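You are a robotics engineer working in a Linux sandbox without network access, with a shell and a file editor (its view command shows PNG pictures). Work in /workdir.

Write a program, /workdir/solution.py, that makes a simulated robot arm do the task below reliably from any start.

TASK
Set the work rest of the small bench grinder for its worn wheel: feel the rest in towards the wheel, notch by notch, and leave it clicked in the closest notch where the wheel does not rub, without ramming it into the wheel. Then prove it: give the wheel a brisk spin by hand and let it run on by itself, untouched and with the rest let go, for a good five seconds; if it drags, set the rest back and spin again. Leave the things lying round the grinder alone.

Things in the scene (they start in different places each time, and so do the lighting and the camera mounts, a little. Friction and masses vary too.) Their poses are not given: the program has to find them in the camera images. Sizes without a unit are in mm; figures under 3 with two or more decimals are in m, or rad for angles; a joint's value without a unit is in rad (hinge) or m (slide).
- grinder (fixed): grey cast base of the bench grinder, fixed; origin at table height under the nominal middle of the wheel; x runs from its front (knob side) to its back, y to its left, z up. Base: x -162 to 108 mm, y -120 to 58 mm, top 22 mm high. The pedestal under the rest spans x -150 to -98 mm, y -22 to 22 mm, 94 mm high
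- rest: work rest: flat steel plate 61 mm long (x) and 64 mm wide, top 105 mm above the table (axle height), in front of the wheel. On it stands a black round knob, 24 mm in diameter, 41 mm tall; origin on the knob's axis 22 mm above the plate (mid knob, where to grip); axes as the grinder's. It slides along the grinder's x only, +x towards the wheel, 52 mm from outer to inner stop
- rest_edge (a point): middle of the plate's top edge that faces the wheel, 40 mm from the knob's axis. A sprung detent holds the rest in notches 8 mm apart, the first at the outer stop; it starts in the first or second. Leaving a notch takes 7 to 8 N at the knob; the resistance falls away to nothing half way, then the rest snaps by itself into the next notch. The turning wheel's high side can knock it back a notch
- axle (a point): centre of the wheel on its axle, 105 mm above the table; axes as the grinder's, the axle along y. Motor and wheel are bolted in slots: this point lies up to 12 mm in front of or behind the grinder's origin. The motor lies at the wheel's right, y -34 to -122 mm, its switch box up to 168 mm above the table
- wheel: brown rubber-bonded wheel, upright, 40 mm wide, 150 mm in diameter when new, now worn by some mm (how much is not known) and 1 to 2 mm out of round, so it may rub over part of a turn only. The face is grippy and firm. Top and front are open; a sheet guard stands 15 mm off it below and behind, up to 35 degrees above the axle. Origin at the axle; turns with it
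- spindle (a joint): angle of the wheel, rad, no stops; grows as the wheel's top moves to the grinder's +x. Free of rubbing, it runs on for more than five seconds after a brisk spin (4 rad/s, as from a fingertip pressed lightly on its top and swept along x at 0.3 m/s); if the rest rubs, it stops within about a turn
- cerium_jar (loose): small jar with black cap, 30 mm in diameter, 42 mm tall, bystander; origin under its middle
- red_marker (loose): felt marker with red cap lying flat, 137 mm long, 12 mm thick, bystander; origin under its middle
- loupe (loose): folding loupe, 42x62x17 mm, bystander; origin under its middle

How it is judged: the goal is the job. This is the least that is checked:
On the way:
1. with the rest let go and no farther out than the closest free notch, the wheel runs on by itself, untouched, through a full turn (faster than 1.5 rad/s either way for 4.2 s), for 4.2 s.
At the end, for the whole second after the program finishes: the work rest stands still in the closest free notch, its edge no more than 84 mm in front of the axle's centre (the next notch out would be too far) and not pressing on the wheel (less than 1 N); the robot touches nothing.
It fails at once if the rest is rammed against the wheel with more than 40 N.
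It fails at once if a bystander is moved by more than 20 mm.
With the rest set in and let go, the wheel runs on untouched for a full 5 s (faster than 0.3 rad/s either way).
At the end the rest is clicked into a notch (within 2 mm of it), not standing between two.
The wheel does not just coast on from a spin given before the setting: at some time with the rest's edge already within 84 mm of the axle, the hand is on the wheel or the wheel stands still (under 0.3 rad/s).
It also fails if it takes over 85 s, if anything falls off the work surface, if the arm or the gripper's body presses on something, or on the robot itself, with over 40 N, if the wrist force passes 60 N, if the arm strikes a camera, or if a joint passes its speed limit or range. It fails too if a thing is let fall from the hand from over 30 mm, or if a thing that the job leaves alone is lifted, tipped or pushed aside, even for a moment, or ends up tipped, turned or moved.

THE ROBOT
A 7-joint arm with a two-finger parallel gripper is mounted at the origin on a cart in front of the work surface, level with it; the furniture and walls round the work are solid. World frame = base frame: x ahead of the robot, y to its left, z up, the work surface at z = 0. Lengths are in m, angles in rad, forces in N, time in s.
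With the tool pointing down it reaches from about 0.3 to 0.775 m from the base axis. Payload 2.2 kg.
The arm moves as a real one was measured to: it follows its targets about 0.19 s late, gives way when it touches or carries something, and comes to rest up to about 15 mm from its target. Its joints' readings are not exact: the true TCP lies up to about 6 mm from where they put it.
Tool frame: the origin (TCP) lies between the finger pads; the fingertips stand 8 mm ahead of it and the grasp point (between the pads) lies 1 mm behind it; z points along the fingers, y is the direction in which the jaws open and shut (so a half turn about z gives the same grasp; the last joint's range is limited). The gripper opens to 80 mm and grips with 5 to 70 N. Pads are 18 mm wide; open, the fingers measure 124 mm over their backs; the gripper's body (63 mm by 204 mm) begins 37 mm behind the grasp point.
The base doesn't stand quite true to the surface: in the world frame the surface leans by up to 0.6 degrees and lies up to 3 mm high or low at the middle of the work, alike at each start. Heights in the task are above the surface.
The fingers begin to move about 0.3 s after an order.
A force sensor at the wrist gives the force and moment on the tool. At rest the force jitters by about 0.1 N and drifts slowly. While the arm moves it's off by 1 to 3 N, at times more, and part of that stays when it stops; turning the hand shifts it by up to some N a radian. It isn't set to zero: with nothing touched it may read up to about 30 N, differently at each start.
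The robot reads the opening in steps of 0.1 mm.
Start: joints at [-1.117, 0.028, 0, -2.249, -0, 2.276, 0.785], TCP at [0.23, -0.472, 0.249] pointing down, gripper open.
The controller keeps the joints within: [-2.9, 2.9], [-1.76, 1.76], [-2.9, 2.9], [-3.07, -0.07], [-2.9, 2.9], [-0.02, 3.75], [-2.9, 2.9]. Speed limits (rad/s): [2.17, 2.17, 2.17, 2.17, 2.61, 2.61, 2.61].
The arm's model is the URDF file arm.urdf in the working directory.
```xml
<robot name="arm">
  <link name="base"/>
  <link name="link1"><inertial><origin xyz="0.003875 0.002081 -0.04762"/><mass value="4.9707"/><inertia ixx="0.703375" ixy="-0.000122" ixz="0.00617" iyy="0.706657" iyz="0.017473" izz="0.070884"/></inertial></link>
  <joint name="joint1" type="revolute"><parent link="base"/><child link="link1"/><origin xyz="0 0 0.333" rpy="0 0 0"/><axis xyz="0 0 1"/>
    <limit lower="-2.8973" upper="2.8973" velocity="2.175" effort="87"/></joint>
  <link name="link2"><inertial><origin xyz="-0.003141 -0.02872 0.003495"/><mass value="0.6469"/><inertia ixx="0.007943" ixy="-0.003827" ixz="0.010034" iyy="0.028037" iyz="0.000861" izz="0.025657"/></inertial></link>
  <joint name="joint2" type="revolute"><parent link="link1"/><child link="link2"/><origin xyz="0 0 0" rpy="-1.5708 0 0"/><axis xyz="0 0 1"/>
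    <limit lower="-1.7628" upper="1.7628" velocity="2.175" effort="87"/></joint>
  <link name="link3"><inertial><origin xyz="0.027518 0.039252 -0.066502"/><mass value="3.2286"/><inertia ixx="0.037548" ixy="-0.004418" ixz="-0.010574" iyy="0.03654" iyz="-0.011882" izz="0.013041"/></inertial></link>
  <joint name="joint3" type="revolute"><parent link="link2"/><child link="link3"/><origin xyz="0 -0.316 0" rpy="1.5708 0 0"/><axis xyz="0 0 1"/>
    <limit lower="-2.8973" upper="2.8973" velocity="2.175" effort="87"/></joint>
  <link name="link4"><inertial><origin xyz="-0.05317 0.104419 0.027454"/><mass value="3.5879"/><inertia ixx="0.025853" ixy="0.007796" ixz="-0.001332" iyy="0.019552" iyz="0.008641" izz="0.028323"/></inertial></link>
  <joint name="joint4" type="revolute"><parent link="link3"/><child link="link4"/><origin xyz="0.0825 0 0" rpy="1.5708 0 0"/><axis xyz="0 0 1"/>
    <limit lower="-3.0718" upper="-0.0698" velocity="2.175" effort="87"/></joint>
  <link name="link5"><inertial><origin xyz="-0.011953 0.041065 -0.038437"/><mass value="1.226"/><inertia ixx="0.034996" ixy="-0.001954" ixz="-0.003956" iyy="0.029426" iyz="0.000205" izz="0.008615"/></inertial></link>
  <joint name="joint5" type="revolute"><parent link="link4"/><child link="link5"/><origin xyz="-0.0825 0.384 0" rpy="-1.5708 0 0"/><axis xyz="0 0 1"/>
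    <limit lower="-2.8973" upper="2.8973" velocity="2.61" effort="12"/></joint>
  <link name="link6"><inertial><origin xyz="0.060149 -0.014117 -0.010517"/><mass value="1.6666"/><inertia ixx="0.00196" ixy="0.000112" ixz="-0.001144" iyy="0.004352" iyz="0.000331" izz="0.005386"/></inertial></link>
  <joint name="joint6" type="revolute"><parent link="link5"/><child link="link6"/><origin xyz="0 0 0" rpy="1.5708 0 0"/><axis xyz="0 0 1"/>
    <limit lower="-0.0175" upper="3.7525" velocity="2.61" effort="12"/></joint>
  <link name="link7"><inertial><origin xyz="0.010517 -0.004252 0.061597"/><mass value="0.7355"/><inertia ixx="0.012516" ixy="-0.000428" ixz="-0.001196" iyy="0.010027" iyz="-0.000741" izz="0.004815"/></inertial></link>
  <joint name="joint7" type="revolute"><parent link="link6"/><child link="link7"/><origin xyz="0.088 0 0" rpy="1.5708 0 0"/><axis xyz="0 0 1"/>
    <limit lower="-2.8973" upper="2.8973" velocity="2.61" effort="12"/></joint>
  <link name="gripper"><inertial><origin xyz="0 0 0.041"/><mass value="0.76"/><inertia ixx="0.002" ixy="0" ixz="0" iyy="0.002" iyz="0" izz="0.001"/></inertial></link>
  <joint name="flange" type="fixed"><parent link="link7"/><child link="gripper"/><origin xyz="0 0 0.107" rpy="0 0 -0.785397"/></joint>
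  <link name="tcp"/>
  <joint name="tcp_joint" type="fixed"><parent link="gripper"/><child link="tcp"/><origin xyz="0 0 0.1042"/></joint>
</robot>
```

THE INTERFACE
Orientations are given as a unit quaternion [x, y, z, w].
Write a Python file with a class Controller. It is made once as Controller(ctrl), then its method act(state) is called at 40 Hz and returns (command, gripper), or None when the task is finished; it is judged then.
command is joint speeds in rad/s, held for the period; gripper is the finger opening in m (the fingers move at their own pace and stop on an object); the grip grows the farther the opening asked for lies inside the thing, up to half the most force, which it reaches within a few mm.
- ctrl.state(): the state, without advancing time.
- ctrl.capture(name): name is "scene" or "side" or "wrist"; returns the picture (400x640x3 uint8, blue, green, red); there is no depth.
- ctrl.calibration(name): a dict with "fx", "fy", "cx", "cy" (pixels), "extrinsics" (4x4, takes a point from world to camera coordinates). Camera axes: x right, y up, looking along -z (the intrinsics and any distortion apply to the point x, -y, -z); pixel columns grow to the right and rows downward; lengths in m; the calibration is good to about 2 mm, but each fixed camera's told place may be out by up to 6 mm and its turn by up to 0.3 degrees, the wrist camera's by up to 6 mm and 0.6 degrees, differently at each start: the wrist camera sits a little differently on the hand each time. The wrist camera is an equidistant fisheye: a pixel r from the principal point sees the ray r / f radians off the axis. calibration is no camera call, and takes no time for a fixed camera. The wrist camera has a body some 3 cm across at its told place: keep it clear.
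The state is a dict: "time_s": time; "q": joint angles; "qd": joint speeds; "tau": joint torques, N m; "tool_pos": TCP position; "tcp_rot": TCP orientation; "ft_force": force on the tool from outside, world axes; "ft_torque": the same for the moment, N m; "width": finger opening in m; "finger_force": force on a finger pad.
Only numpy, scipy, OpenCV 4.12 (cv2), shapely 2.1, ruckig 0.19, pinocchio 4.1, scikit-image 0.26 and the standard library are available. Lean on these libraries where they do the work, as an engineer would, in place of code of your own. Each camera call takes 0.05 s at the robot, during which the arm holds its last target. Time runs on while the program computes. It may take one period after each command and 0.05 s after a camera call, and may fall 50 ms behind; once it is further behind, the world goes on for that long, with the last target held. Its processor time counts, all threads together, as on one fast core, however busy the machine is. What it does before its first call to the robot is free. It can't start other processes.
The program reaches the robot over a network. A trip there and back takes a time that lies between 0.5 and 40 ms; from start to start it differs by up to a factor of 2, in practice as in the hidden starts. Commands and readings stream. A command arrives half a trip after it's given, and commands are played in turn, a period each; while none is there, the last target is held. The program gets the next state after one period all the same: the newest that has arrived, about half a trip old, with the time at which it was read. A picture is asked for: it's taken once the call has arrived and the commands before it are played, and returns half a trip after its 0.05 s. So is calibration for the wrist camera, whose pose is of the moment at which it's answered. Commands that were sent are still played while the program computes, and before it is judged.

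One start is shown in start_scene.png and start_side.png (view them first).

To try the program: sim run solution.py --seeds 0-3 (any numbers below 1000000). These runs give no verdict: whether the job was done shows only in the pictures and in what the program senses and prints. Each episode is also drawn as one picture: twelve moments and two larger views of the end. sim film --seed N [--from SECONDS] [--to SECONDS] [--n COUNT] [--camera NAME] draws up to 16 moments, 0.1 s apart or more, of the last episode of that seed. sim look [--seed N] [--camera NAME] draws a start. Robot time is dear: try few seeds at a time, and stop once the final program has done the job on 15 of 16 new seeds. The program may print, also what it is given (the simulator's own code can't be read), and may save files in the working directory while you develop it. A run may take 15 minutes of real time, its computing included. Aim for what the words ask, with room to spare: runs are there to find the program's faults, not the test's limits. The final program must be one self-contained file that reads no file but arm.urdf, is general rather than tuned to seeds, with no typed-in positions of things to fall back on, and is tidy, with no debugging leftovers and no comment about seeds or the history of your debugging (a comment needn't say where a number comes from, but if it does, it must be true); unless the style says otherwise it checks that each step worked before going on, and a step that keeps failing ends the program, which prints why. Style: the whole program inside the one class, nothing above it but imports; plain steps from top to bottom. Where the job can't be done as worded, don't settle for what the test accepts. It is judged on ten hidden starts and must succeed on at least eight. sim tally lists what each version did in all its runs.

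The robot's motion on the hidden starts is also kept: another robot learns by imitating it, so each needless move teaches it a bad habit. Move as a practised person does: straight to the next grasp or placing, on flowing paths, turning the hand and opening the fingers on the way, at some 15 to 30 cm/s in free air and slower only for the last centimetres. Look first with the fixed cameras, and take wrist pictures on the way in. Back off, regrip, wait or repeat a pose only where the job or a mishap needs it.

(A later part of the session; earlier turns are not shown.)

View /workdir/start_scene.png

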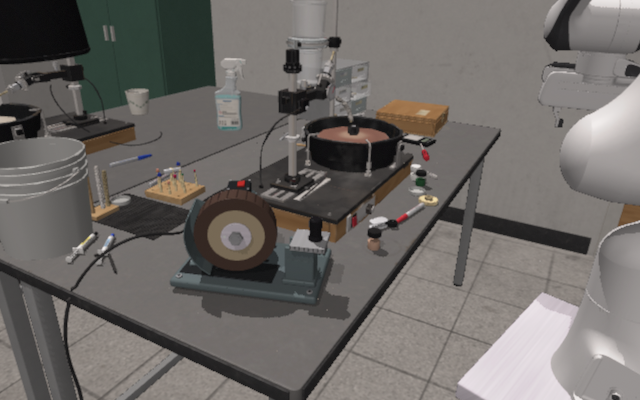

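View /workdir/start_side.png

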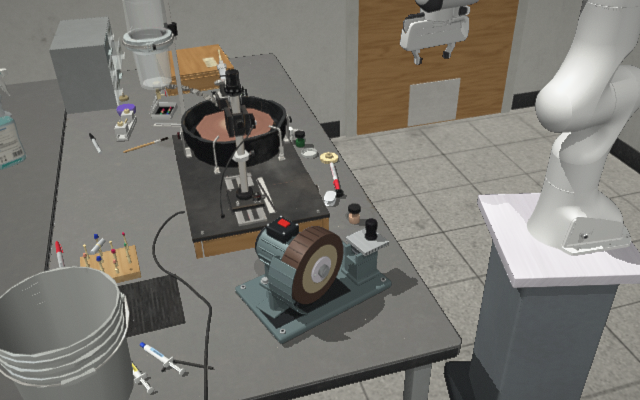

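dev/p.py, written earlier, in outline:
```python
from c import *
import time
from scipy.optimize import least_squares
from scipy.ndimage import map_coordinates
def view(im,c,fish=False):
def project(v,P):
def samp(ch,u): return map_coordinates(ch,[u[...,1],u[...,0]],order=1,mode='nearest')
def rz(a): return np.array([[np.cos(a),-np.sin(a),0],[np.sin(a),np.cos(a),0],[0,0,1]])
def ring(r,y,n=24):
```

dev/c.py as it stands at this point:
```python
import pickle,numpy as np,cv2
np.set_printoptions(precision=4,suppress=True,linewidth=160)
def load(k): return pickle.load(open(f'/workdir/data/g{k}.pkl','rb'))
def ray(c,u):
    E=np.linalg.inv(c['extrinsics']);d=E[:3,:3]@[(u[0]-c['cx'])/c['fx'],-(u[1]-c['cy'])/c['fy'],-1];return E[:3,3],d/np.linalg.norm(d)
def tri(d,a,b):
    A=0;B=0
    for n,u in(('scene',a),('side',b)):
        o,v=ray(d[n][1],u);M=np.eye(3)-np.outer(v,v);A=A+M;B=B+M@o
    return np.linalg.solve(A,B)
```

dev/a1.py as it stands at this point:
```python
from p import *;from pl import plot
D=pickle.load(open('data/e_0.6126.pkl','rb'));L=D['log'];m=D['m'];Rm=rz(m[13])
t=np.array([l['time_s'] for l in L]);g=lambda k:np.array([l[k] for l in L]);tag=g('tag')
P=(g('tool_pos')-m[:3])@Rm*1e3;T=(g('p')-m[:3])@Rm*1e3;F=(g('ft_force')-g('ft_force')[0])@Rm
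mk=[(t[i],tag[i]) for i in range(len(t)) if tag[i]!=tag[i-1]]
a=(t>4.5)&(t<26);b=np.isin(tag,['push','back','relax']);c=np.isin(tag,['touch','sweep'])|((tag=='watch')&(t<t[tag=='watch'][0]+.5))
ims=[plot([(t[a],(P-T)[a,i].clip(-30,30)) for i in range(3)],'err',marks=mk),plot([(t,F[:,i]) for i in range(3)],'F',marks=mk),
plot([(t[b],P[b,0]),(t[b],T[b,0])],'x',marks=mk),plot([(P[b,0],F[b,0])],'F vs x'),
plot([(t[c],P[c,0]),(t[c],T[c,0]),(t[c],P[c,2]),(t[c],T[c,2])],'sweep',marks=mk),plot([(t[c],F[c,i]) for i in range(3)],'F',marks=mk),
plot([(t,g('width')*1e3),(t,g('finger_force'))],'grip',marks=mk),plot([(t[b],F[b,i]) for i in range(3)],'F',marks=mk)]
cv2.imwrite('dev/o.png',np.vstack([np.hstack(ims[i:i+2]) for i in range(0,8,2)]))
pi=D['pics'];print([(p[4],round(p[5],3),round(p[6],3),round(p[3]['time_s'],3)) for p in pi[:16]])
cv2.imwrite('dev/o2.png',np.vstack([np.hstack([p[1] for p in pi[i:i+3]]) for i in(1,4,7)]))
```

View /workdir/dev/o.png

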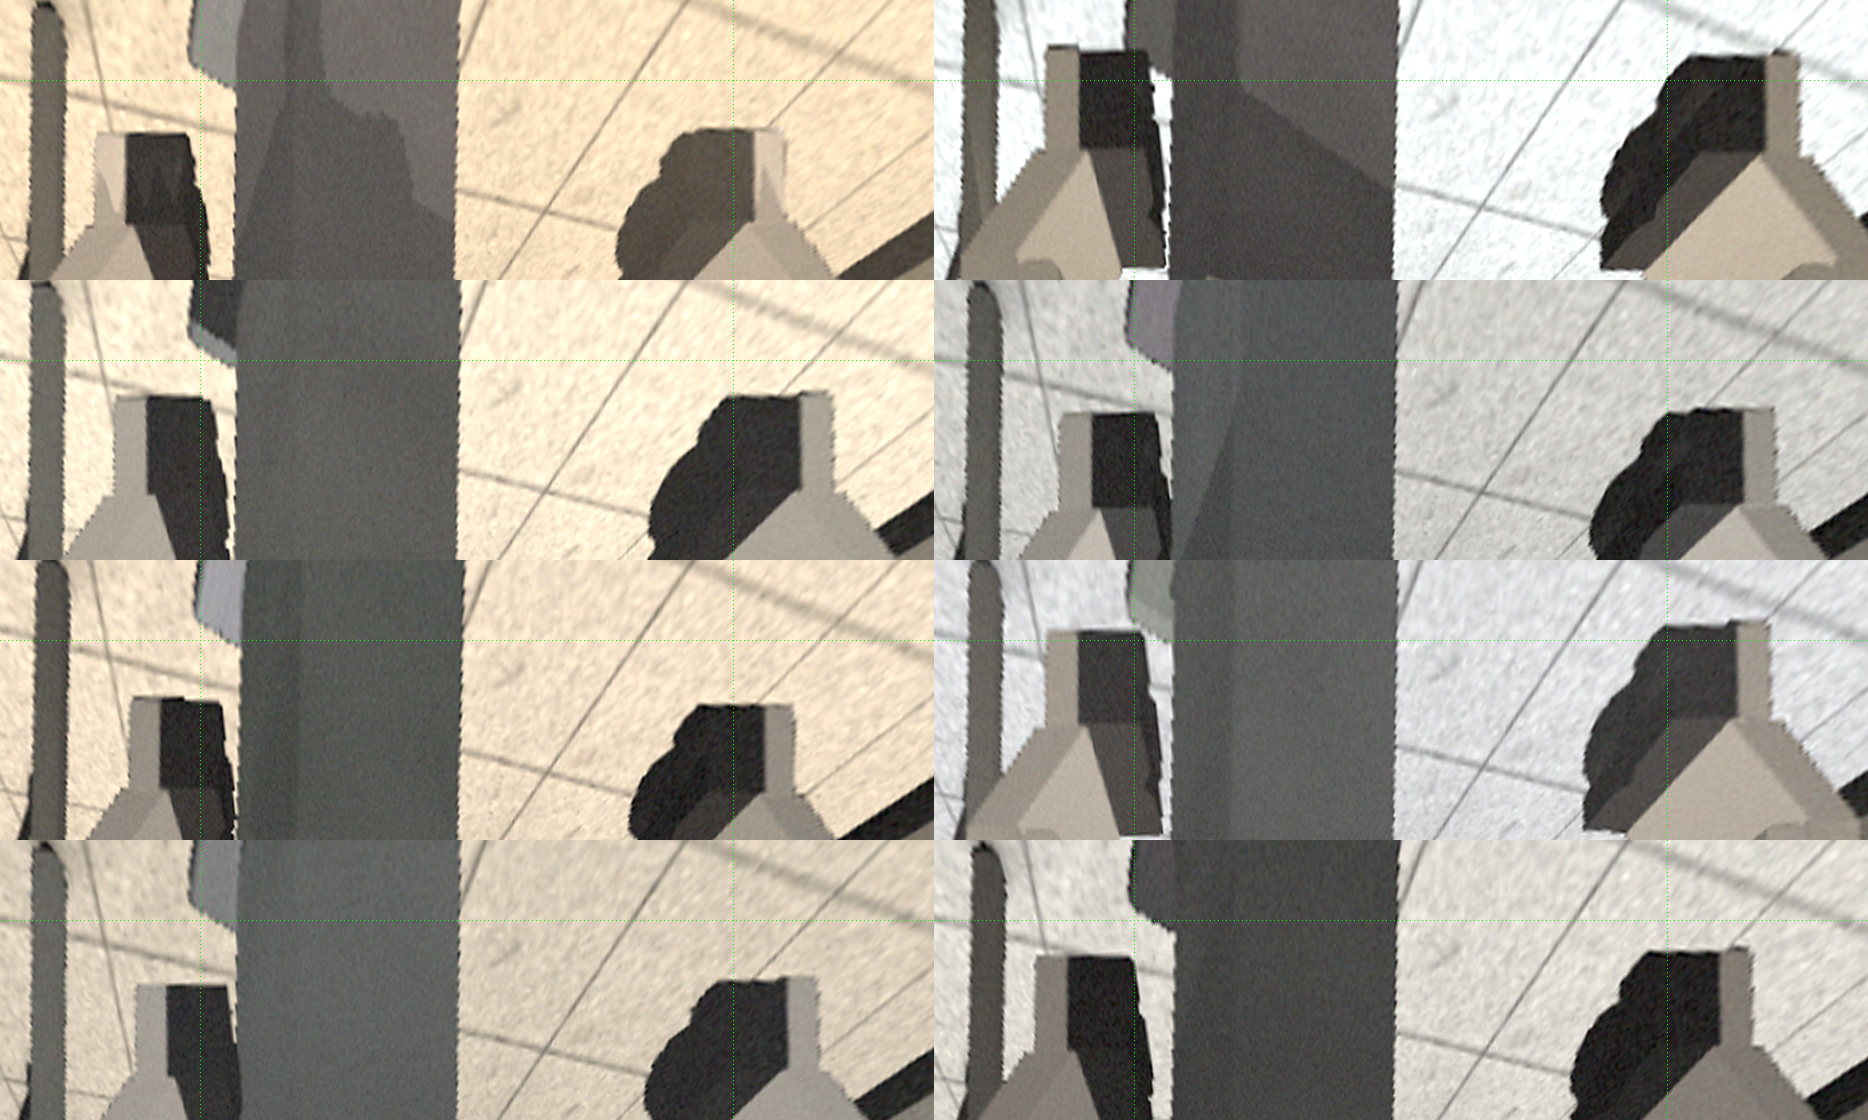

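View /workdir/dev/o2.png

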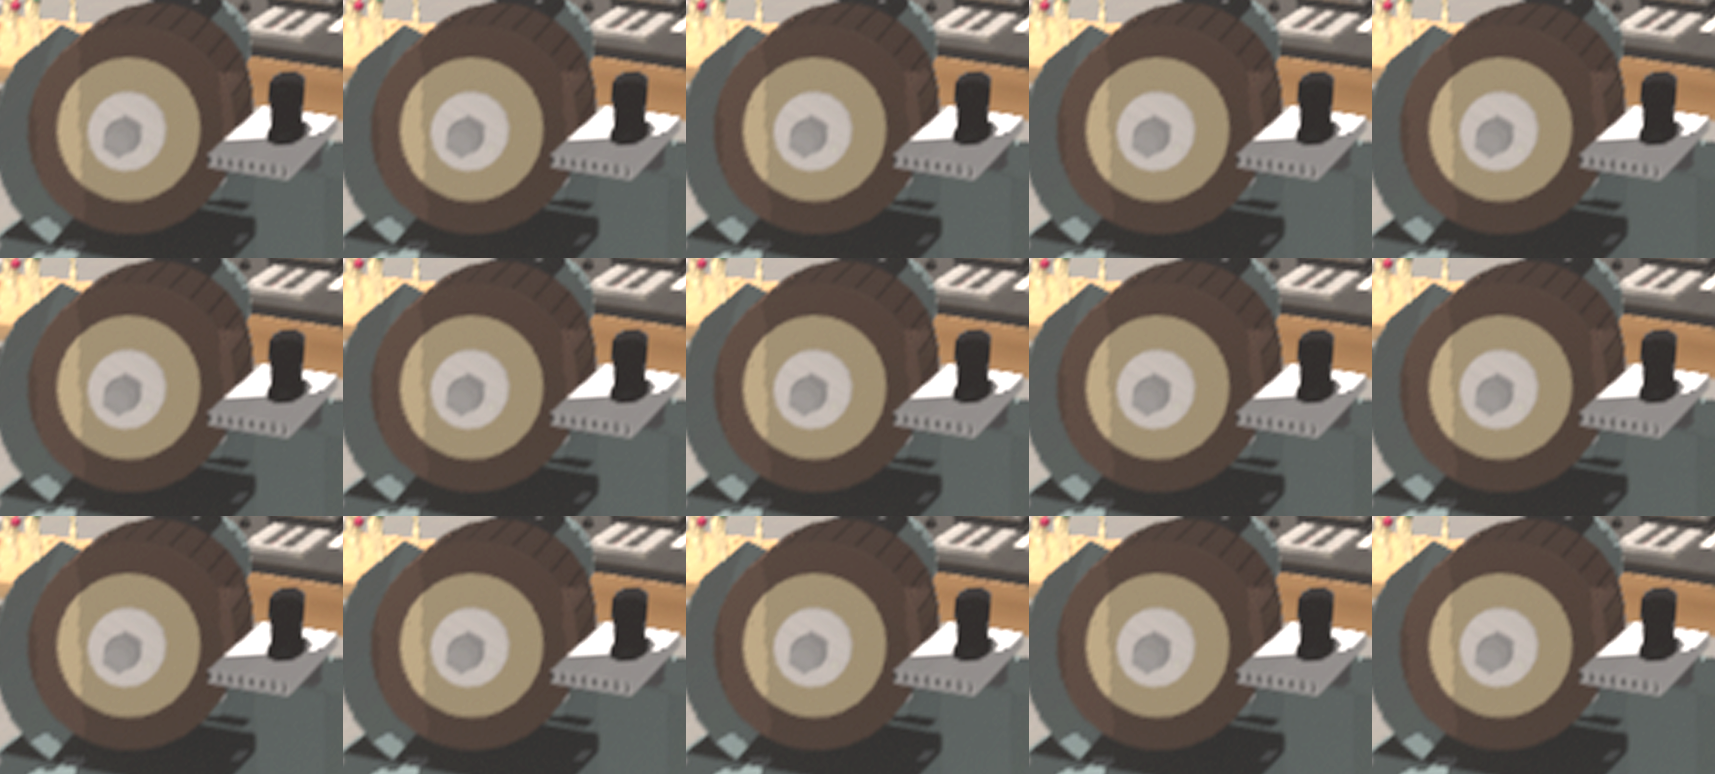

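```bash
cd /workdir; cat > dev/v6.py <<'E'
from p import *
from scipy.spatial.transform import Rotation as R
D=pickle.load(open('data/e_0.6126.pkl','rb'));rows=[]
for i in(1,4,6):
    p=D['pics'][i];v=view(p[1],p[2],True);st=p[3]
    T=np.eye(4);T[:3,:3]=R.from_quat(st['tcp_rot']).as_matrix();T[:3,3]=st['tool_pos'];v['extrinsics']=v['extrinsics']@T
    y=np.arange(-.06,.06,.00005);L=np.mean([np.exp(samp(v['light'],project(v,np.stack([y*0+.009,y,y*0+z],-1)))) for z in np.arange(-.010,-.004,.0005)],0)
    g=np.gradient(L);from scipy.signal import find_peaks
    print(st['width'],[(round(y[j]*1e3,2),round(g[j],2)) for j in find_peaks(abs(g),height=.5,distance=25)[0]])
E
python dev/v6.py
cat > solution.py <<'E'
import cv2
import numpy as np
import pinocchio as pin
from scipy.ndimage import map_coordinates
from scipy.optimize import least_squares


class Controller:
    """Sets a bench grinder's work rest by feel and proves the setting with a spin."""

    class Failure(Exception):
        """A step did not work; the message says why."""

    DT = 0.025
    UP = np.array([0.0, 0.0, 1.0])

    # The grinder, in m. Heights are above the axle, which is level with the rest's plate.
    AXLE_HEIGHT = 0.105
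    SWITCH = np.array([-0.004, -0.075, 0.063])  # the red switch, in the wheel's axes
    LABEL_RADIUS = 0.0503                       # the tan label on the wheel's side
    HALF_WIDTH = 0.020
    GROOVES = 24                                # grooves round the wheel's face
    KNOB_RADIUS = 0.012
    GRIP_HEIGHT = 0.026
    PLATE_FRONT, PLATE_BACK, PLATE_SIDE = 0.040, -0.021, 0.032
    PITCH = 0.008

    # The hand.
    TIP = 0.008
    PAD_HALF_WIDTH, PAD_THICKNESS = 0.009, 0.0076
    OPEN, GRIP, SHUT = 0.050, 0.015, 0.0

    STOP_FORCE = 13.0   # N, well over the detent's force: the rest has met the wheel
    PRESS_FORCE = 5.0   # N, fingertips on the wheel
    RUN_ON = 5.6        # s for which the wheel is watched
    SPINS = 4

    def __init__(self, ctrl):
        self.ctrl = ctrl
        self.arm = pin.buildModelFromUrdf("arm.urdf")
        self.arm_data = self.arm.createData()
        self.tcp = self.arm.getFrameId("tcp")
        self.state = ctrl.state()
        pose = self.tool_pose(self.state)
        self.joint_target = np.array(self.state["q"], float)
        self.target = pose[:3, 3].copy()
        self.yaw = np.arctan2(pose[1, 0], pose[0, 0])
        self.opening = self.OPEN
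        self.steps = self.job()

    def act(self, state):
        self.state = state
        try:
            return next(self.steps, None)
        except self.Failure as why:
            print(f"Stopped: {why}")
            return None

    # ------------------------------------------------------------------ the job

    def job(self):
        self.find_grinder()
        self.calibrate_wrist_camera()
        yield from self.reach_knob()
        yield from self.grip_knob()
        notch = yield from self.feel_in()
        yield from self.let_go(notch)

        for _ in range(self.SPINS):
            yield from self.spin()
            verdict = yield from self.watch_wheel()
            seen = self.see_rest()
            in_notch = abs(seen - notch * self.PITCH) < 0.002
            print(f"Wheel {verdict}; rest seen {seen * 1e3:.1f} mm in from its start.")
            if verdict == "runs on" and in_notch:
                print("Done: the rest is in the closest notch where the wheel runs free.")
                return
            if verdict == "drags" or not in_notch:
                if self.wheel_at - notch * self.PITCH < 0.005:
                    notch -= 1
                if abs(seen - notch * self.PITCH) > 0.0015:
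                    yield from self.return_to_knob(seen)
                    yield from self.grip_knob()
                    self.first_notch = self.along() - seen
                    yield from self.set_in_notch(notch)
                    yield from self.let_go(notch)
        raise self.Failure(f"the wheel did not run on in {self.SPINS} spins")

    def reach_knob(self):
        """Swing over to the knob, take a wrist picture on the way down, and go round it."""
        above = self.knob(0.0) + 0.075 * self.UP
        bend = above + 0.07 * self.UP
        yield from self.follow([(self.target + bend) / 2, bend, above], self.slide_yaw, 0.30,
                               end_speed=0.08)
        self.axle = self.axle + self.knob_error(self.wrist_view())
        knob = self.knob(0.0)
        yield from self.follow([self.target - 0.02 * self.UP, knob + 0.05 * self.UP, knob],
                               self.slide_yaw, 0.12, start_speed=0.08)
        yield from self.settle(knob)

    def return_to_knob(self, slid):
        knob = self.knob(slid)
        self.opening = self.OPEN
        yield from self.follow([knob + 0.07 * self.UP, knob + 0.05 * self.UP, knob],
                               self.slide_yaw, 0.12)
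        yield from self.settle(knob)

    def grip_knob(self):
        self.force_zero = np.array(self.state["ft_force"])
        self.opening = self.GRIP
        for _ in range(60):
            yield self.command(self.target)
            if self.state["finger_force"] > 20:
                break
        yield from self.hold(0.1)
        if self.state["finger_force"] < 20 or abs(self.state["width"] - 0.023) > 0.004:
            raise self.Failure(f"no grip on the knob (opening {self.state['width'] * 1e3:.1f} mm)")
        self.slack = (self.target - self.state["tool_pos"]) @ self.slide

    def feel_in(self):
        """Click the rest in until it meets the wheel; leave it in the last notch before that."""
        self.first_notch = self.along()
        notch = 0
        while (yield from self.slide_to(notch + 1)):
            notch += 1
            if notch > 6:
                raise self.Failure("the hand went farther than the rest can slide")
        self.wheel_at = self.along() - self.first_notch - 0.0006
        edge = self.knob_distance - self.PLATE_FRONT - self.wheel_at
        print(f"Rest met the wheel {self.wheel_at * 1e3:.1f} mm in, "
              f"its edge {edge * 1e3:.1f} mm from the axle.")
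        if abs(edge - self.radius) > 0.012:
            raise self.Failure("the rest stopped, but not where the wheel is")
        notch = int((self.wheel_at + 0.0003) // self.PITCH)
        yield from self.set_in_notch(notch)
        return notch

    def set_in_notch(self, notch):
        if not (yield from self.slide_to(notch)):
            raise self.Failure("the rest would not go back into its notch")

    def slide_to(self, notch):
        """Slide the gripped rest into a notch nearby. False if something stops it first.

        The arm is soft: its target leads until the detent gives, and then falls back,
        so that the arm does not spring on through the following notch.
        """
        goal = self.first_notch + notch * self.PITCH
        way = np.sign(goal - self.along())
        start = self.along()
        for _ in range(200):
            here, force = self.along(), self.force()
            resistance = -way * force @ self.slide
            speed = way * self.tool_velocity() @ self.slide
            if way * (goal - here) < 0.0009:
                return True
            if resistance > self.STOP_FORCE and speed < 0.004:
                return False
            lead = way * (self.target @ self.slide - self.slack - goal)
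            if speed > 0.008 and way * (here - start) > 0.001:
                rate = np.clip((0.003 - lead) / self.DT, -0.10, 0.025)
            else:
                rate = 0.025 if resistance < 5 else 0.015
            sideways = force - (force @ self.slide) * self.slide
            give = 0.0015 * np.clip(sideways, -8, 8)
            yield self.command(self.target + (way * rate * self.slide + give) * self.DT)
        raise self.Failure("the rest neither moved nor resisted")

    def let_go(self, notch):
        """Take the load off the knob while the fingers open."""
        rest = self.first_notch + notch * self.PITCH + self.slack
        for tick in range(60):
            if tick == 4:
                self.opening = self.OPEN
            rate = np.clip((rest - self.target @ self.slide) / 0.1, -0.08, 0.08)
            yield self.command(self.target + rate * self.DT * self.slide)
            if self.state["width"] > 0.028:
                return
        raise self.Failure("the fingers did not open")

    def spin(self):
        """Lay the shut fingertips on the wheel behind its top and sweep them to the front."""
        back = self.turn(self.wheel_yaw)[:, 0]
        top = self.axle + (self.radius + self.TIP) * self.UP
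        hover = top + 0.030 * back + 0.007 * self.UP
        rise = self.target + max(0.0, top[2] + 0.035 - self.target[2]) * self.UP
        for command in self.follow([rise, hover + 0.045 * self.UP, hover], self.wheel_yaw, 0.22,
                                   end_speed=0.03):
            if self.state["tool_pos"][2] > self.axle[2] + self.GRIP_HEIGHT + 0.008:
                self.opening = self.SHUT
            yield command
        for _ in range(60):
            if self.force()[2] > self.PRESS_FORCE and self.state["tool_pos"][2] < hover[2] + 0.003:
                break
            yield self.command(self.target - 0.025 * self.DT * self.UP)
        else:
            raise self.Failure("the fingertips did not find the wheel")
        start = self.target
        path = [start - 0.065 * back + 0.002 * self.UP, start - 0.075 * back,
                start - 0.140 * back + 0.045 * self.UP]
        yield from self.follow(path, self.wheel_yaw, 0.45, acceleration=2.5)
        yield from self.hold(0.3)

    def watch_wheel(self):
        """Follow the grooves on the wheel's face; says "runs on", "slow" or "drags"."""
        times, phases = [], []
        while not times or times[-1] - times[0] < self.RUN_ON:
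            view = self.wrist_view()
            times.append(view["time"])
            phases.append(self.groove_phase(view))
            # Uneven pauses, so that no speed can pass for another.
            for _ in range(1 + len(times) % 3):
                yield self.command(self.target)
        return "runs on"

    # ------------------------------------------------------------------ moving

    def command(self, target, yaw=None):
        """Joint speeds that bring the target, tool pointing down, to this place in one period."""
        self.target = np.array(target)
        self.yaw = self.yaw if yaw is None else yaw
        wanted = self.turn(self.yaw) @ np.diag([1.0, -1.0, -1.0])
        free = [0, 1, 3, 4, 5, 6]
        q = self.joint_target.copy()
        for _ in range(2):
            jacobian = self.jacobian(q)
            pose = pin.updateFramePlacement(self.arm, self.arm_data, self.tcp)
            error = np.r_[self.target - pose.translation, pin.log3(wanted @ pose.rotation.T)]
            q[free] += np.linalg.solve(jacobian[:, free], error)
        speeds = (q - self.joint_target) / self.DT
        speeds /= max(1.0, np.abs(speeds).max() / 1.8)
        self.joint_target += speeds * self.DT
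        return speeds, self.opening

    def follow(self, points, yaw, speed, start_speed=0.0, end_speed=0.0, acceleration=0.6):
        """Move along the cubic Bezier curve from the present target by way of three points."""
        u = np.linspace(0, 1, 200)[:, None]
        weights = np.hstack([(1 - u) ** 3, 3 * u * (1 - u) ** 2, 3 * u * u * (1 - u), u ** 3])
        curve = weights @ np.vstack([self.target, *points])
        s = np.r_[0, np.cumsum(np.linalg.norm(np.diff(curve, axis=0), axis=1))]
        v = np.sqrt(np.minimum(start_speed ** 2 + 2 * acceleration * s,
                               end_speed ** 2 + 2 * acceleration * (s[-1] - s))).clip(0.005, speed)
        t = np.r_[0, np.cumsum(2 * np.diff(s) / (v[1:] + v[:-1]))]
        first_yaw = self.yaw
        for now in np.linspace(0, t[-1], int(t[-1] / self.DT) + 2)[1:]:
            share = np.interp(now, t, s) / s[-1]
            place = [np.interp(now, t, axis) for axis in curve.T]
            yield self.command(place, first_yaw + (yaw - first_yaw) * share ** 2 * (3 - 2 * share))

    def settle(self, goal):
        """Let the arm catch up, and take out the error that it would come to rest with."""
        for _ in range(80):
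            error = goal - self.state["tool_pos"] - 0.15 * self.tool_velocity()
            if np.linalg.norm(goal - self.state["tool_pos"]) < 0.0035 and np.hypot(*error[:2]) < 0.002:
                return
            yield self.command(self.target + 3.0 * self.DT * np.clip(error, -0.008, 0.008))
        raise self.Failure("the hand did not get to the knob")

    def hold(self, seconds):
        for _ in range(round(seconds / self.DT)):
            yield self.command(self.target)

    def jacobian(self, q):
        return pin.computeFrameJacobian(self.arm, self.arm_data, q, self.tcp,
                                        pin.LOCAL_WORLD_ALIGNED)

    def tool_velocity(self):
        return self.jacobian(np.array(self.state["q"]))[:3] @ self.state["qd"]

    def force(self):
        return self.state["ft_force"] - self.force_zero

    def along(self):
        """The hand's place along the rest's slide."""
        return self.state["tool_pos"] @ self.slide

    def knob(self, slid):
        """Where to grip the knob when the rest has slid in this far from its start."""
        return self.axle + (slid - self.knob_distance) * self.slide + self.GRIP_HEIGHT * self.UP

    @staticmethod
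    def tool_pose(state):
        return pin.XYZQUATToSE3(np.r_[state["tool_pos"], state["tcp_rot"]]).homogeneous

    @staticmethod
    def turn(yaw):
        c, s = np.cos(yaw), np.sin(yaw)
        return np.array([[c, -s, 0.0], [s, c, 0.0], [0.0, 0.0, 1.0]])

    # ------------------------------------------------------------------ looking

    def find_grinder(self):
        """Fit the outlines of the wheel and the rest to both fixed cameras' pictures.

        The wheel may stand askew to the rest's slide, so each has its own direction.
        The model is: axle (3), wheel's yaw, slide's yaw, knob's distance from the axle,
        wheel's radius, its run-out (2), and an error in each camera's place (3 + 3).
        """
        views = self.fixed_views()
        axle, yaw = self.spot_wheel(views)
        model = np.r_[axle, yaw, yaw, 0.14, 0.072, np.zeros(8)]
        spread = np.r_[0.03, 0.03, 0.002, 0.3, 0.3, 0.02, 0.004, 0.002, 0.002, [0.004] * 6]
        prior = model.copy()
        for reach in (8, 4):
            model, _ = self.fit(views, [self.label_outline], model, prior, spread, reach)
        prior[4:6] = model[4:6] = self.spot_knob(views, model)
        outlines = [self.label_outline, self.rim_outline, self.rest_outline]
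        for reach in (4, 2):
            model, matched = self.fit(views, outlines, model, prior, spread, reach)
        if matched < 0.5:
            raise self.Failure("the grinder's outline does not match the pictures")
        self.model = model
        self.axle = model[:3].copy()
        self.wheel_yaw, self.slide_yaw, self.knob_distance, self.radius = model[3:7]
        self.slide = self.turn(self.slide_yaw)[:, 0]

    def spot_wheel(self, views):
        """Rough axle and yaw: try each red spot as the switch, and look for the label by it."""
        yaws = np.radians(np.arange(-180, 180, 3))
        turns = np.stack([self.turn(yaw) for yaw in yaws])
        rings = np.stack([self.ring(16) * r + [0, self.HALF_WIDTH, 0] for r in (0.016, 0.038, 0.061)])
        rings = np.einsum("aij,rnj->rani", turns, rings)
        best, found = 0.3, None
        for view in views:
            _, _, stats, spots = cv2.connectedComponentsWithStats((view["red"] > 0.8).astype(np.uint8))
            for u, v in spots[1:][stats[1:, cv2.CC_STAT_AREA] >= 8]:
                ray = view["pose"][:3, :3] @ [(u - view["cx"]) / view["fx"],
                                              (view["cy"] - v) / view["fy"], -1]
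                eye = view["pose"][:3, 3]
                switch = eye + ray * (self.AXLE_HEIGHT + self.SWITCH[2] - eye[2]) / ray[2]
                axles = switch - turns @ self.SWITCH
                score = 0
                for other in views:
                    pixels = self.project(other, rings + axles[:, None])
                    hub, label, rubber = self.sample(other["yellow"], pixels)
                    red = self.sample(other["red"], pixels)
                    contrast = np.stack([label - hub, label - rubber, red[2] - red[1]])
                    score = score + contrast.clip(-0.15, 0.15).mean(axis=2).sum(axis=0)
                if score.max() > best:
                    best, found = score.max(), (axles[score.argmax()], yaws[score.argmax()])
        if found is None:
            raise self.Failure("the grinder's wheel is not in the pictures")
        return found

    def spot_knob(self, views, model):
        """Rough slide's yaw and knob's distance: a black post on a bright plate before the wheel."""
        yaws, distances = (grid.ravel() for grid in np.meshgrid(
            model[3] + np.radians(np.arange(-25, 26)), np.arange(0.10, 0.185, 0.002)))
        feet = model[:3] - distances[:, None] * np.c_[np.cos(yaws), np.sin(yaws), 0 * yaws]
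        post = [[x, 0, z] for x in (-0.005, 0, 0.005) for z in (0.005, 0.015, 0.025, 0.035)]
        plate = [[0.03, 0.02, 0], [0.03, 0, 0], [0.015, 0.023, 0], [0, 0.023, 0], [-0.013, 0.023, 0]]
        score = 0
        for view, shift in zip(views, model[9:].reshape(2, 3)):
            for points, sign in ((plate, 1), (post, -1)):
                world = feet[:, None] + points @ self.turn(model[3]).T + shift
                score = score + sign * self.sample(view["light"], self.project(view, world)).mean(axis=1)
        if score.max() < 1.2:
            raise self.Failure("the rest's knob is not in the pictures")
        return yaws[score.argmax()], distances[score.argmax()]

    def see_rest(self):
        """How far the rest has slid in from its start, by the fixed cameras."""
        views = self.fixed_views()
        model = self.model.copy()
        slides = np.arange(-0.010, 0.054, 0.0004)
        score = 0
        for view, shift in zip(views, model[9:].reshape(2, 3)):
            for points, outward, _ in self.rest_outline(model, view["pose"][:3, 3]):
                score = score + self.edge_score(view, points, outward,
                                                shift + slides[:, None] * self.slide, 0.002)
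        return slides[score.argmax()]

    def calibrate_wrist_camera(self):
        """Find how the wrist camera really sits on the hand, from the black finger pads."""
        self.wrist = self.ctrl.calibration("wrist")
        self.mount = np.linalg.inv(self.wrist["extrinsics"] @ self.tool_pose(self.ctrl.state()))
        view = self.make_view(self.ctrl.capture("wrist"), self.wrist, self.mount, fisheye=True)
        face = self.state["width"] / 2
        back = face + self.PAD_THICKNESS
        points, outward = [], []
        for side in (-1, 1):
            for share in np.linspace(0.15, 0.85, 5):
                points += [[self.PAD_HALF_WIDTH, side * (face + share * self.PAD_THICKNESS), self.TIP],
                           [self.PAD_HALF_WIDTH, side * back, self.TIP - 0.013 * share]]
                outward += [[0, 0, -1], [0, -side, 0]]
        shift, score = self.best_shift(view, np.array(points), np.array(outward), [0.008] * 3)
        if score < 0.2:
            raise self.Failure("the wrist camera does not see the finger pads")
        self.mount[:3, 3] -= shift

    def knob_error(self, view):
        """How far the rest lies from where the fixed cameras put it, as seen from the hand."""
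        edges = self.rest_outline(self.model, view["pose"][:3, 3])
        points, outward = (np.vstack([edge[i] for edge in edges])[::2] for i in (0, 1))
        shift, score = self.best_shift(view, points, outward, [0.016, 0.016, 0.008])
        if score < 0.15:
            raise self.Failure("the wrist camera does not see the rest")
        return shift

    def groove_phase(self, view):
        return 0

    # Outlines are lists of edges: points, the way in which a picture's channel falls, the channel.

    def label_outline(self, model, eye):
        outward = self.ring(40)
        points = outward * self.LABEL_RADIUS + [0, self.HALF_WIDTH, 0]
        turn = self.turn(model[3])
        return [(model[:3] + points @ turn.T, outward @ turn.T, "light")]

    def rim_outline(self, model, eye):
        turn = self.turn(model[3])
        outward = self.ring(48)
        points = outward * model[6] + [model[7], 0, model[8]]
        face_seen = np.sum(((eye - model[:3]) @ turn - points) * outward, axis=1) > 0
        points[:, 1] = np.where(face_seen, -self.HALF_WIDTH, self.HALF_WIDTH)
        return [(model[:3] + points @ turn.T, outward @ turn.T, "red")]

    def rest_outline(self, model, eye):
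        turn = self.turn(model[4])
        foot = model[:3] - model[5] * turn[:, 0]
        eye = (eye - foot) @ turn
        across = np.cross(eye, self.UP) / np.hypot(*eye[:2])
        lines = [(side * self.KNOB_RADIUS * across + 0.024 * self.UP,
                  side * self.KNOB_RADIUS * across + 0.034 * self.UP, -side * across)
                 for side in (-1, 1)]
        front, back, side = self.PLATE_FRONT, self.PLATE_BACK, self.PLATE_SIDE
        corners = np.array([[front, -side, 0], [front, side, 0], [back, side, 0], [back, -side, 0]])
        for a, b in zip(corners, np.roll(corners, -1, axis=0)):
            outward = np.cross(b - a, self.UP) / np.linalg.norm(b - a)
            if outward @ (eye - a) < 0.3 * eye[2]:
                lines.append((0.9 * a + 0.1 * b, 0.1 * a + 0.9 * b, outward))
        return [(foot + np.linspace(a, b, 8) @ turn.T, np.tile(turn @ outward, (8, 1)), "light")
                for a, b, outward in lines]

    def fit(self, views, outlines, model, prior, spread, reach):
        """Pull the outlines onto the edges within reach pixels. Also gives the share that match."""
        def edges(model):
            for view, shift in zip(views, model[9:].reshape(2, 3)):
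                for outline in outlines:
                    for points, outward, channel in outline(model, view["pose"][:3, 3]):
                        yield view, points + shift, outward, channel

        found, normals, usable = [], [], []
        steps = np.arange(-reach, reach + 0.01, 0.25)
        for view, points, outward, channel in edges(model):
            pixels = self.project(view, points)
            normal = np.gradient(pixels, axis=0)[:, ::-1] * [1, -1]
            out = self.project(view, points + 1e-4 * outward) - pixels
            normal *= (np.sign(np.sum(normal * out, axis=1)) / np.linalg.norm(normal, axis=1))[:, None]
            line = pixels[:, None] + steps[:, None] * normal[:, None]
            half = 0.75 * normal[:, None]
            fall = self.sample(view[channel], line - half) - self.sample(view[channel], line + half)
            step = steps[fall.argmax(axis=1)]
            found.append(pixels + step[:, None] * normal)
            normals.append(normal)
            usable.append((fall.max(axis=1) > 0.06) & (np.abs(step) < reach))
        found, normals, usable = map(np.concatenate, (found, normals, usable))

        def misfit(model):
            pixels = np.vstack([self.project(view, points) for view, points, _, _ in edges(model)])
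            return np.sum((pixels - found) * normals, axis=1)[usable]

        def residuals(model):
            return np.r_[np.arcsinh(misfit(model) / 0.4), (model - prior) / spread]

        model = least_squares(residuals, model, x_scale=spread, max_nfev=6).x
        return model, np.sum(np.abs(misfit(model)) < 1) / len(usable)

    def best_shift(self, view, points, outward, span):
        """The shift, within span, that lays the points best on edges; searched coarse to fine."""
        best = np.zeros(3)
        for step in (0.002, 0.0007):
            axes = [np.arange(-half, half + step / 2, step) for half in span]
            shifts = best + np.stack(np.meshgrid(*axes), axis=-1).reshape(-1, 3)
            score = self.edge_score(view, points, outward, shifts, step)
            best, span = shifts[score.argmax()], [0.0021] * 3
        return best, score.max()

    def edge_score(self, view, points, outward, shifts, gap):
        """For each shift of the points: how clearly the picture gets darker across them."""
        inner, outer = (
            self.sample(view["light"], self.project(view, points + side * outward + shifts[:, None]))
            for side in (-gap, gap))
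        return np.tanh(inner - outer).mean(axis=1)

    def fixed_views(self):
        views = []
        for name in ("scene", "side"):
            lens = self.ctrl.calibration(name)
            views.append(self.make_view(self.ctrl.capture(name), lens, np.linalg.inv(lens["extrinsics"])))
        return views

    def wrist_view(self):
        """A wrist picture with its time and the camera's pose; the hand may be moving."""
        before = self.ctrl.state()
        picture = self.ctrl.capture("wrist")
        after = self.ctrl.state()
        time = after["time_s"] - 0.05
        share = np.clip((time - before["time_s"]) / (after["time_s"] - before["time_s"]), 0, 1)
        hand = pin.SE3.Interpolate(pin.SE3(self.tool_pose(before)), pin.SE3(self.tool_pose(after)), share)
        view = self.make_view(picture, self.wrist, hand.homogeneous @ self.mount, fisheye=True)
        return dict(view, time=time)

    @staticmethod
    def make_view(picture, lens, pose, fisheye=False):
        """A picture as log brightness and two log colour ratios, which shading hardly alters."""
        blue, green, red = cv2.split(cv2.log(cv2.GaussianBlur(picture.astype(np.float32), (5, 5), 0.7) + 8))
        return dict(lens, pose=pose, fisheye=fisheye, light=green, red=red - green, yellow=green - blue)

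    @staticmethod
    def project(view, points):
        local = (points - view["pose"][:3, 3]) @ view["pose"][:3, :3] * [1, -1, -1]
        scale = 1 / local[..., 2]
        if view["fisheye"]:
            off_axis = np.hypot(local[..., 0], local[..., 1]) + 1e-9
            scale = np.arctan2(off_axis, local[..., 2]) / off_axis
        return local[..., :2] * scale[..., None] * [view["fx"], view["fy"]] + [view["cx"], view["cy"]]

    @staticmethod
    def sample(channel, pixels):
        return map_coordinates(channel, [pixels[..., 1], pixels[..., 0]], order=1, mode="nearest")

    @staticmethod
    def ring(count):
        """Unit vectors round the wheel's axle."""
        angles = np.linspace(0, 2 * np.pi, count, endpoint=False)
        return np.c_[np.cos(angles), np.zeros(count), np.sin(angles)]
E
cat > dev/off.py <<'E'
import sys,time;sys.path.insert(0,'/workdir');from c import *;from solution import Controller as C
class Fake:
    def __init__(s,d): s.d=d
    def state(s): return s.d['state']
    def capture(s,n): return s.d[n][0]
    def calibration(s,n): return s.d[n][1]
class T(C):
    def best_shift(s,*a):
        t=time.time();r=C.best_shift(s,*a);print('    shift',(r[0]*1e3).round(1),round(r[1],2),round(time.time()-t,3));return r
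    def fit(s,*a):
        r=C.fit(s,*a);s.mt=r[1];return r
if __name__=='__main__':
  for k in range(8):
    c=T(Fake(load(k)));t=time.time();c.find_grinder();m=c.model
    print(k,m[:3],np.degrees([m[3],m[4],m[3]-m[4]]).round(1),(m[5:]*1e3).round(1),round(c.mt,2),round(time.time()-t,2),'rest',round(c.see_rest()*1e3,1))
    c.calibrate_wrist_camera()
    if k==3:
        D=pickle.load(open('data/e_0.6126.pkl','rb'))
        for p in D['pics'][1:4]: c.knob_error(c.make_view(p[1],p[2],c.tool_pose(p[3])@c.mount,True))
E
python dev/off.py
```

```text
0.08000399999999999 [(np.float64(-49.6), np.float32(-2.23)), (np.float64(-44.9), np.float32(-4.38)), (np.float64(-35.0), np.float32(6.52)), (np.float64(-30.9), np.float32(-3.91)), (np.float64(-26.45), np.float32(-0.69)), (np.float64(4.15), np.float32(4.33)), (np.float64(6.85), np.float32(0.54)), (np.float64(30.25), np.float32(-0.85)), (np.float64(31.55), np.float32(-1.0)), (np.float64(33.4), np.float32(-2.56)), (np.float64(47.9), np.float32(2.86)), (np.float64(52.85), np.float32(1.19))]
0.022373999999999998 [(np.float64(-34.0), np.float32(-2.82)), (np.float64(-27.2), np.float32(3.14)), (np.float64(-22.7), np.float32(1.13)), (np.float64(-17.75), np.float32(-4.79)), (np.float64(-9.15), np.float32(-1.23)), (np.float64(11.7), np.float32(1.2)), (np.float64(20.6), np.float32(4.11)), (np.float64(25.35), np.float32(-2.67)), (np.float64(33.25), np.float32(0.58)), (np.float64(35.3), np.float32(0.73))]
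0.000452 [(np.float64(-31.75), np.float32(-0.88)), (np.float64(-28.3), np.float32(-4.35)), (np.float64(-26.35), np.float32(-1.89)), (np.float64(-24.95), np.float32(2.67)), (np.float64(-13.4), np.float32(0.83)), (np.float64(-7.45), np.float32(-5.23)), (np.float64(10.3), np.float32(4.44)), (np.float64(14.9), np.float32(-2.42)), (np.float64(17.4), np.float32(-1.0)), (np.float64(18.75), np.float32(0.98)), (np.float64(21.35), np.float32(1.03)), (np.float64(49.55), np.float32(-2.04))]
0 [0.597  0.2217 0.1052] [52.  37.6 14.4] [140.2  71.1  -0.8  -0.   -0.5  -0.5  -2.4   0.5   0.5   3.3] 0.89 0.29 rest 0.4
    shift [-1.3 -4.  -6. ] 0.64 0.004
1 [0.5564 0.2139 0.1066] [43.5 29.3 14.2] [130.6  71.5   1.7   0.3  -1.5   0.5   1.5   1.4  -0.4   4.9] 0.85 0.22 rest 0.4
    shift [ 1.3  0.7 -7.3] 0.74 0.004
2 [0.5807 0.2298 0.1039] [32.9 18.4 14.5] [149.7  71.8   1.9  -1.4  -7.4  -1.2  -2.    7.4   1.1  -2.3] 0.88 0.22 rest -0.0
    shift [-4.   0.7 -4. ] 0.71 0.004
3 [0.6071 0.2233 0.1046] [31.2 16.9 14.3] [147.3  71.7  -0.6  -1.9  -3.1  -5.3   0.4   3.2   5.3  -2.2] 0.88 0.21 rest 0.4
    shift [-2.   2.  -6.6] 0.69 0.004
    shift [ 7.3 -8.  -4. ] 0.46 0.014
    shift [ 6.6 -8.  -6.1] 0.45 0.013
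    shift [ 7.4 -6.6 -5.3] 0.48 0.011
4 [0.6067 0.2714 0.1059] [37.4 23.  14.3] [137.2  71.1   1.3  -1.6  -0.3   0.2   1.6   0.3  -0.2   1.9] 0.88 0.22 rest 0.4
    shift [ 4.7  1.3 -2.7] 0.72 0.004
5 [0.6083 0.2369 0.1064] [39.1 24.6 14.5] [151.9  71.4  -1.2   0.   -0.4  -1.6   3.9   0.4   1.5   1.8] 0.83 0.23 rest 0.4
    shift [ 1.4  2.  -9.4] 0.76 0.004
6 [0.6271 0.2454 0.105 ] [32.9 18.6 14.4] [142.5  71.5  -1.   -1.2  -3.    0.6   2.4   3.   -0.7  -2.2] 0.88 0.22 rest 0.4
    shift [ 2.   0.  -1.3] 0.62 0.006
7 [0.597  0.2823 0.105 ] [35.9 21.6 14.3] [135.2  71.7   0.9   1.1  -3.7  -2.3  -2.7   3.6   2.3   2.7] 0.88 0.24 rest 0.4
    shift [ 1.3 -1.3 -6.6] 0.74 0.005
```

```bash
cd /workdir; python - <<'E'
s=open('solution.py').read()
s=s.replace("0.009, 0.0076","0.009, 0.0092")
s=s.replace('outward @ turn.T, "light")]','outward @ turn.T, "grey")]').replace('(8, 1)), "light")','(8, 1)), "grey")')
s=s.replace('''        blue, green, red = cv2.split(cv2.log(cv2.GaussianBlur(picture.astype(np.float32), (5, 5), 0.7) + 8))
        return dict(lens, pose=pose, fisheye=fisheye, light=green, red=red - green, yellow=green - blue)''','''        smooth = cv2.GaussianBlur(picture.astype(np.float32), (5, 5), 0.7)
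        blue, green, red = cv2.split(cv2.log(smooth + 8))
        return dict(lens, pose=pose, fisheye=fisheye, grey=smooth[..., 1] / 100, light=green,
                    red=red - green, yellow=green - blue)''')
s=s.replace("LABEL_RADIUS = 0.0503","LABEL_RADIUS = 0.0502")
open('solution.py','w').write(s)
E
python dev/off.py
```

```text
0 [0.5998 0.217  0.1039] [52.1 37.7 14.4] [141.1  71.8  -0.8  -0.1   2.    0.3  -4.4  -2.   -0.4  -0.1] 0.9 0.34 rest -0.0
    shift [-3.3 -3.4 -3.4] 0.64 0.006
1 [0.5585 0.21   0.1055] [43.7 29.3 14.3] [131.3  72.    1.7   0.4   0.6   1.2  -0.2  -0.6  -1.2   2.2] 0.86 0.3 rest -0.0
    shift [-0.6  1.3 -4.1] 0.69 0.005
2 [0.5826 0.2261 0.1028] [32.9 18.6 14.3] [150.4  72.3   1.9  -1.3  -5.6  -0.1  -3.4   5.6  -0.1  -5.5] 0.87 0.28 rest -0.0
    shift [-6.   1.3 -2. ] 0.72 0.005
3 [0.6089 0.2199 0.1036] [31.2 16.9 14.3] [147.8  72.1  -0.6  -1.8  -1.6  -4.1  -0.6   1.7   4.   -5.1] 0.89 0.29 rest -0.0
    shift [-4.   2.7 -4.7] 0.68 0.007
    shift [ 7.4 -3.3 -3.9] 0.44 0.026
    shift [ 7.4 -2.6 -1.9] 0.45 0.023
    shift [ 4.7 -3.3 -3.9] 0.45 0.019
4 [0.6086 0.2681 0.1049] [37.4 22.8 14.6] [137.6  71.6   1.3  -1.7   1.4   1.1   0.4  -1.4  -1.2  -0.7] 0.92 0.36 rest -0.0
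    shift [2.7 2.  0. ] 0.72 0.008
5 [0.6106 0.2321 0.105 ] [39.1 24.7 14.4] [152.5  72.   -1.1   0.1   1.6  -0.    2.3  -1.6  -0.1  -2.3] 0.87 0.36 rest -0.0
    shift [-0.7  2.7 -6.6] 0.76 0.007
6 [0.6288 0.2426 0.1042] [32.9 18.4 14.4] [142.9  71.9  -1.   -1.1  -1.5   1.3   1.2   1.5  -1.5  -4.4] 0.88 0.36 rest 0.4
    shift [0.  0.7 2. ] 0.6 0.008
7 [0.5992 0.279  0.104 ] [36.  21.5 14.5] [135.7  72.1   1.    1.1  -1.7  -1.5  -4.2   1.6   1.4  -0. ] 0.9 0.39 rest 0.4
    shift [-1.3 -0.7 -3.4] 0.74 0.005
```

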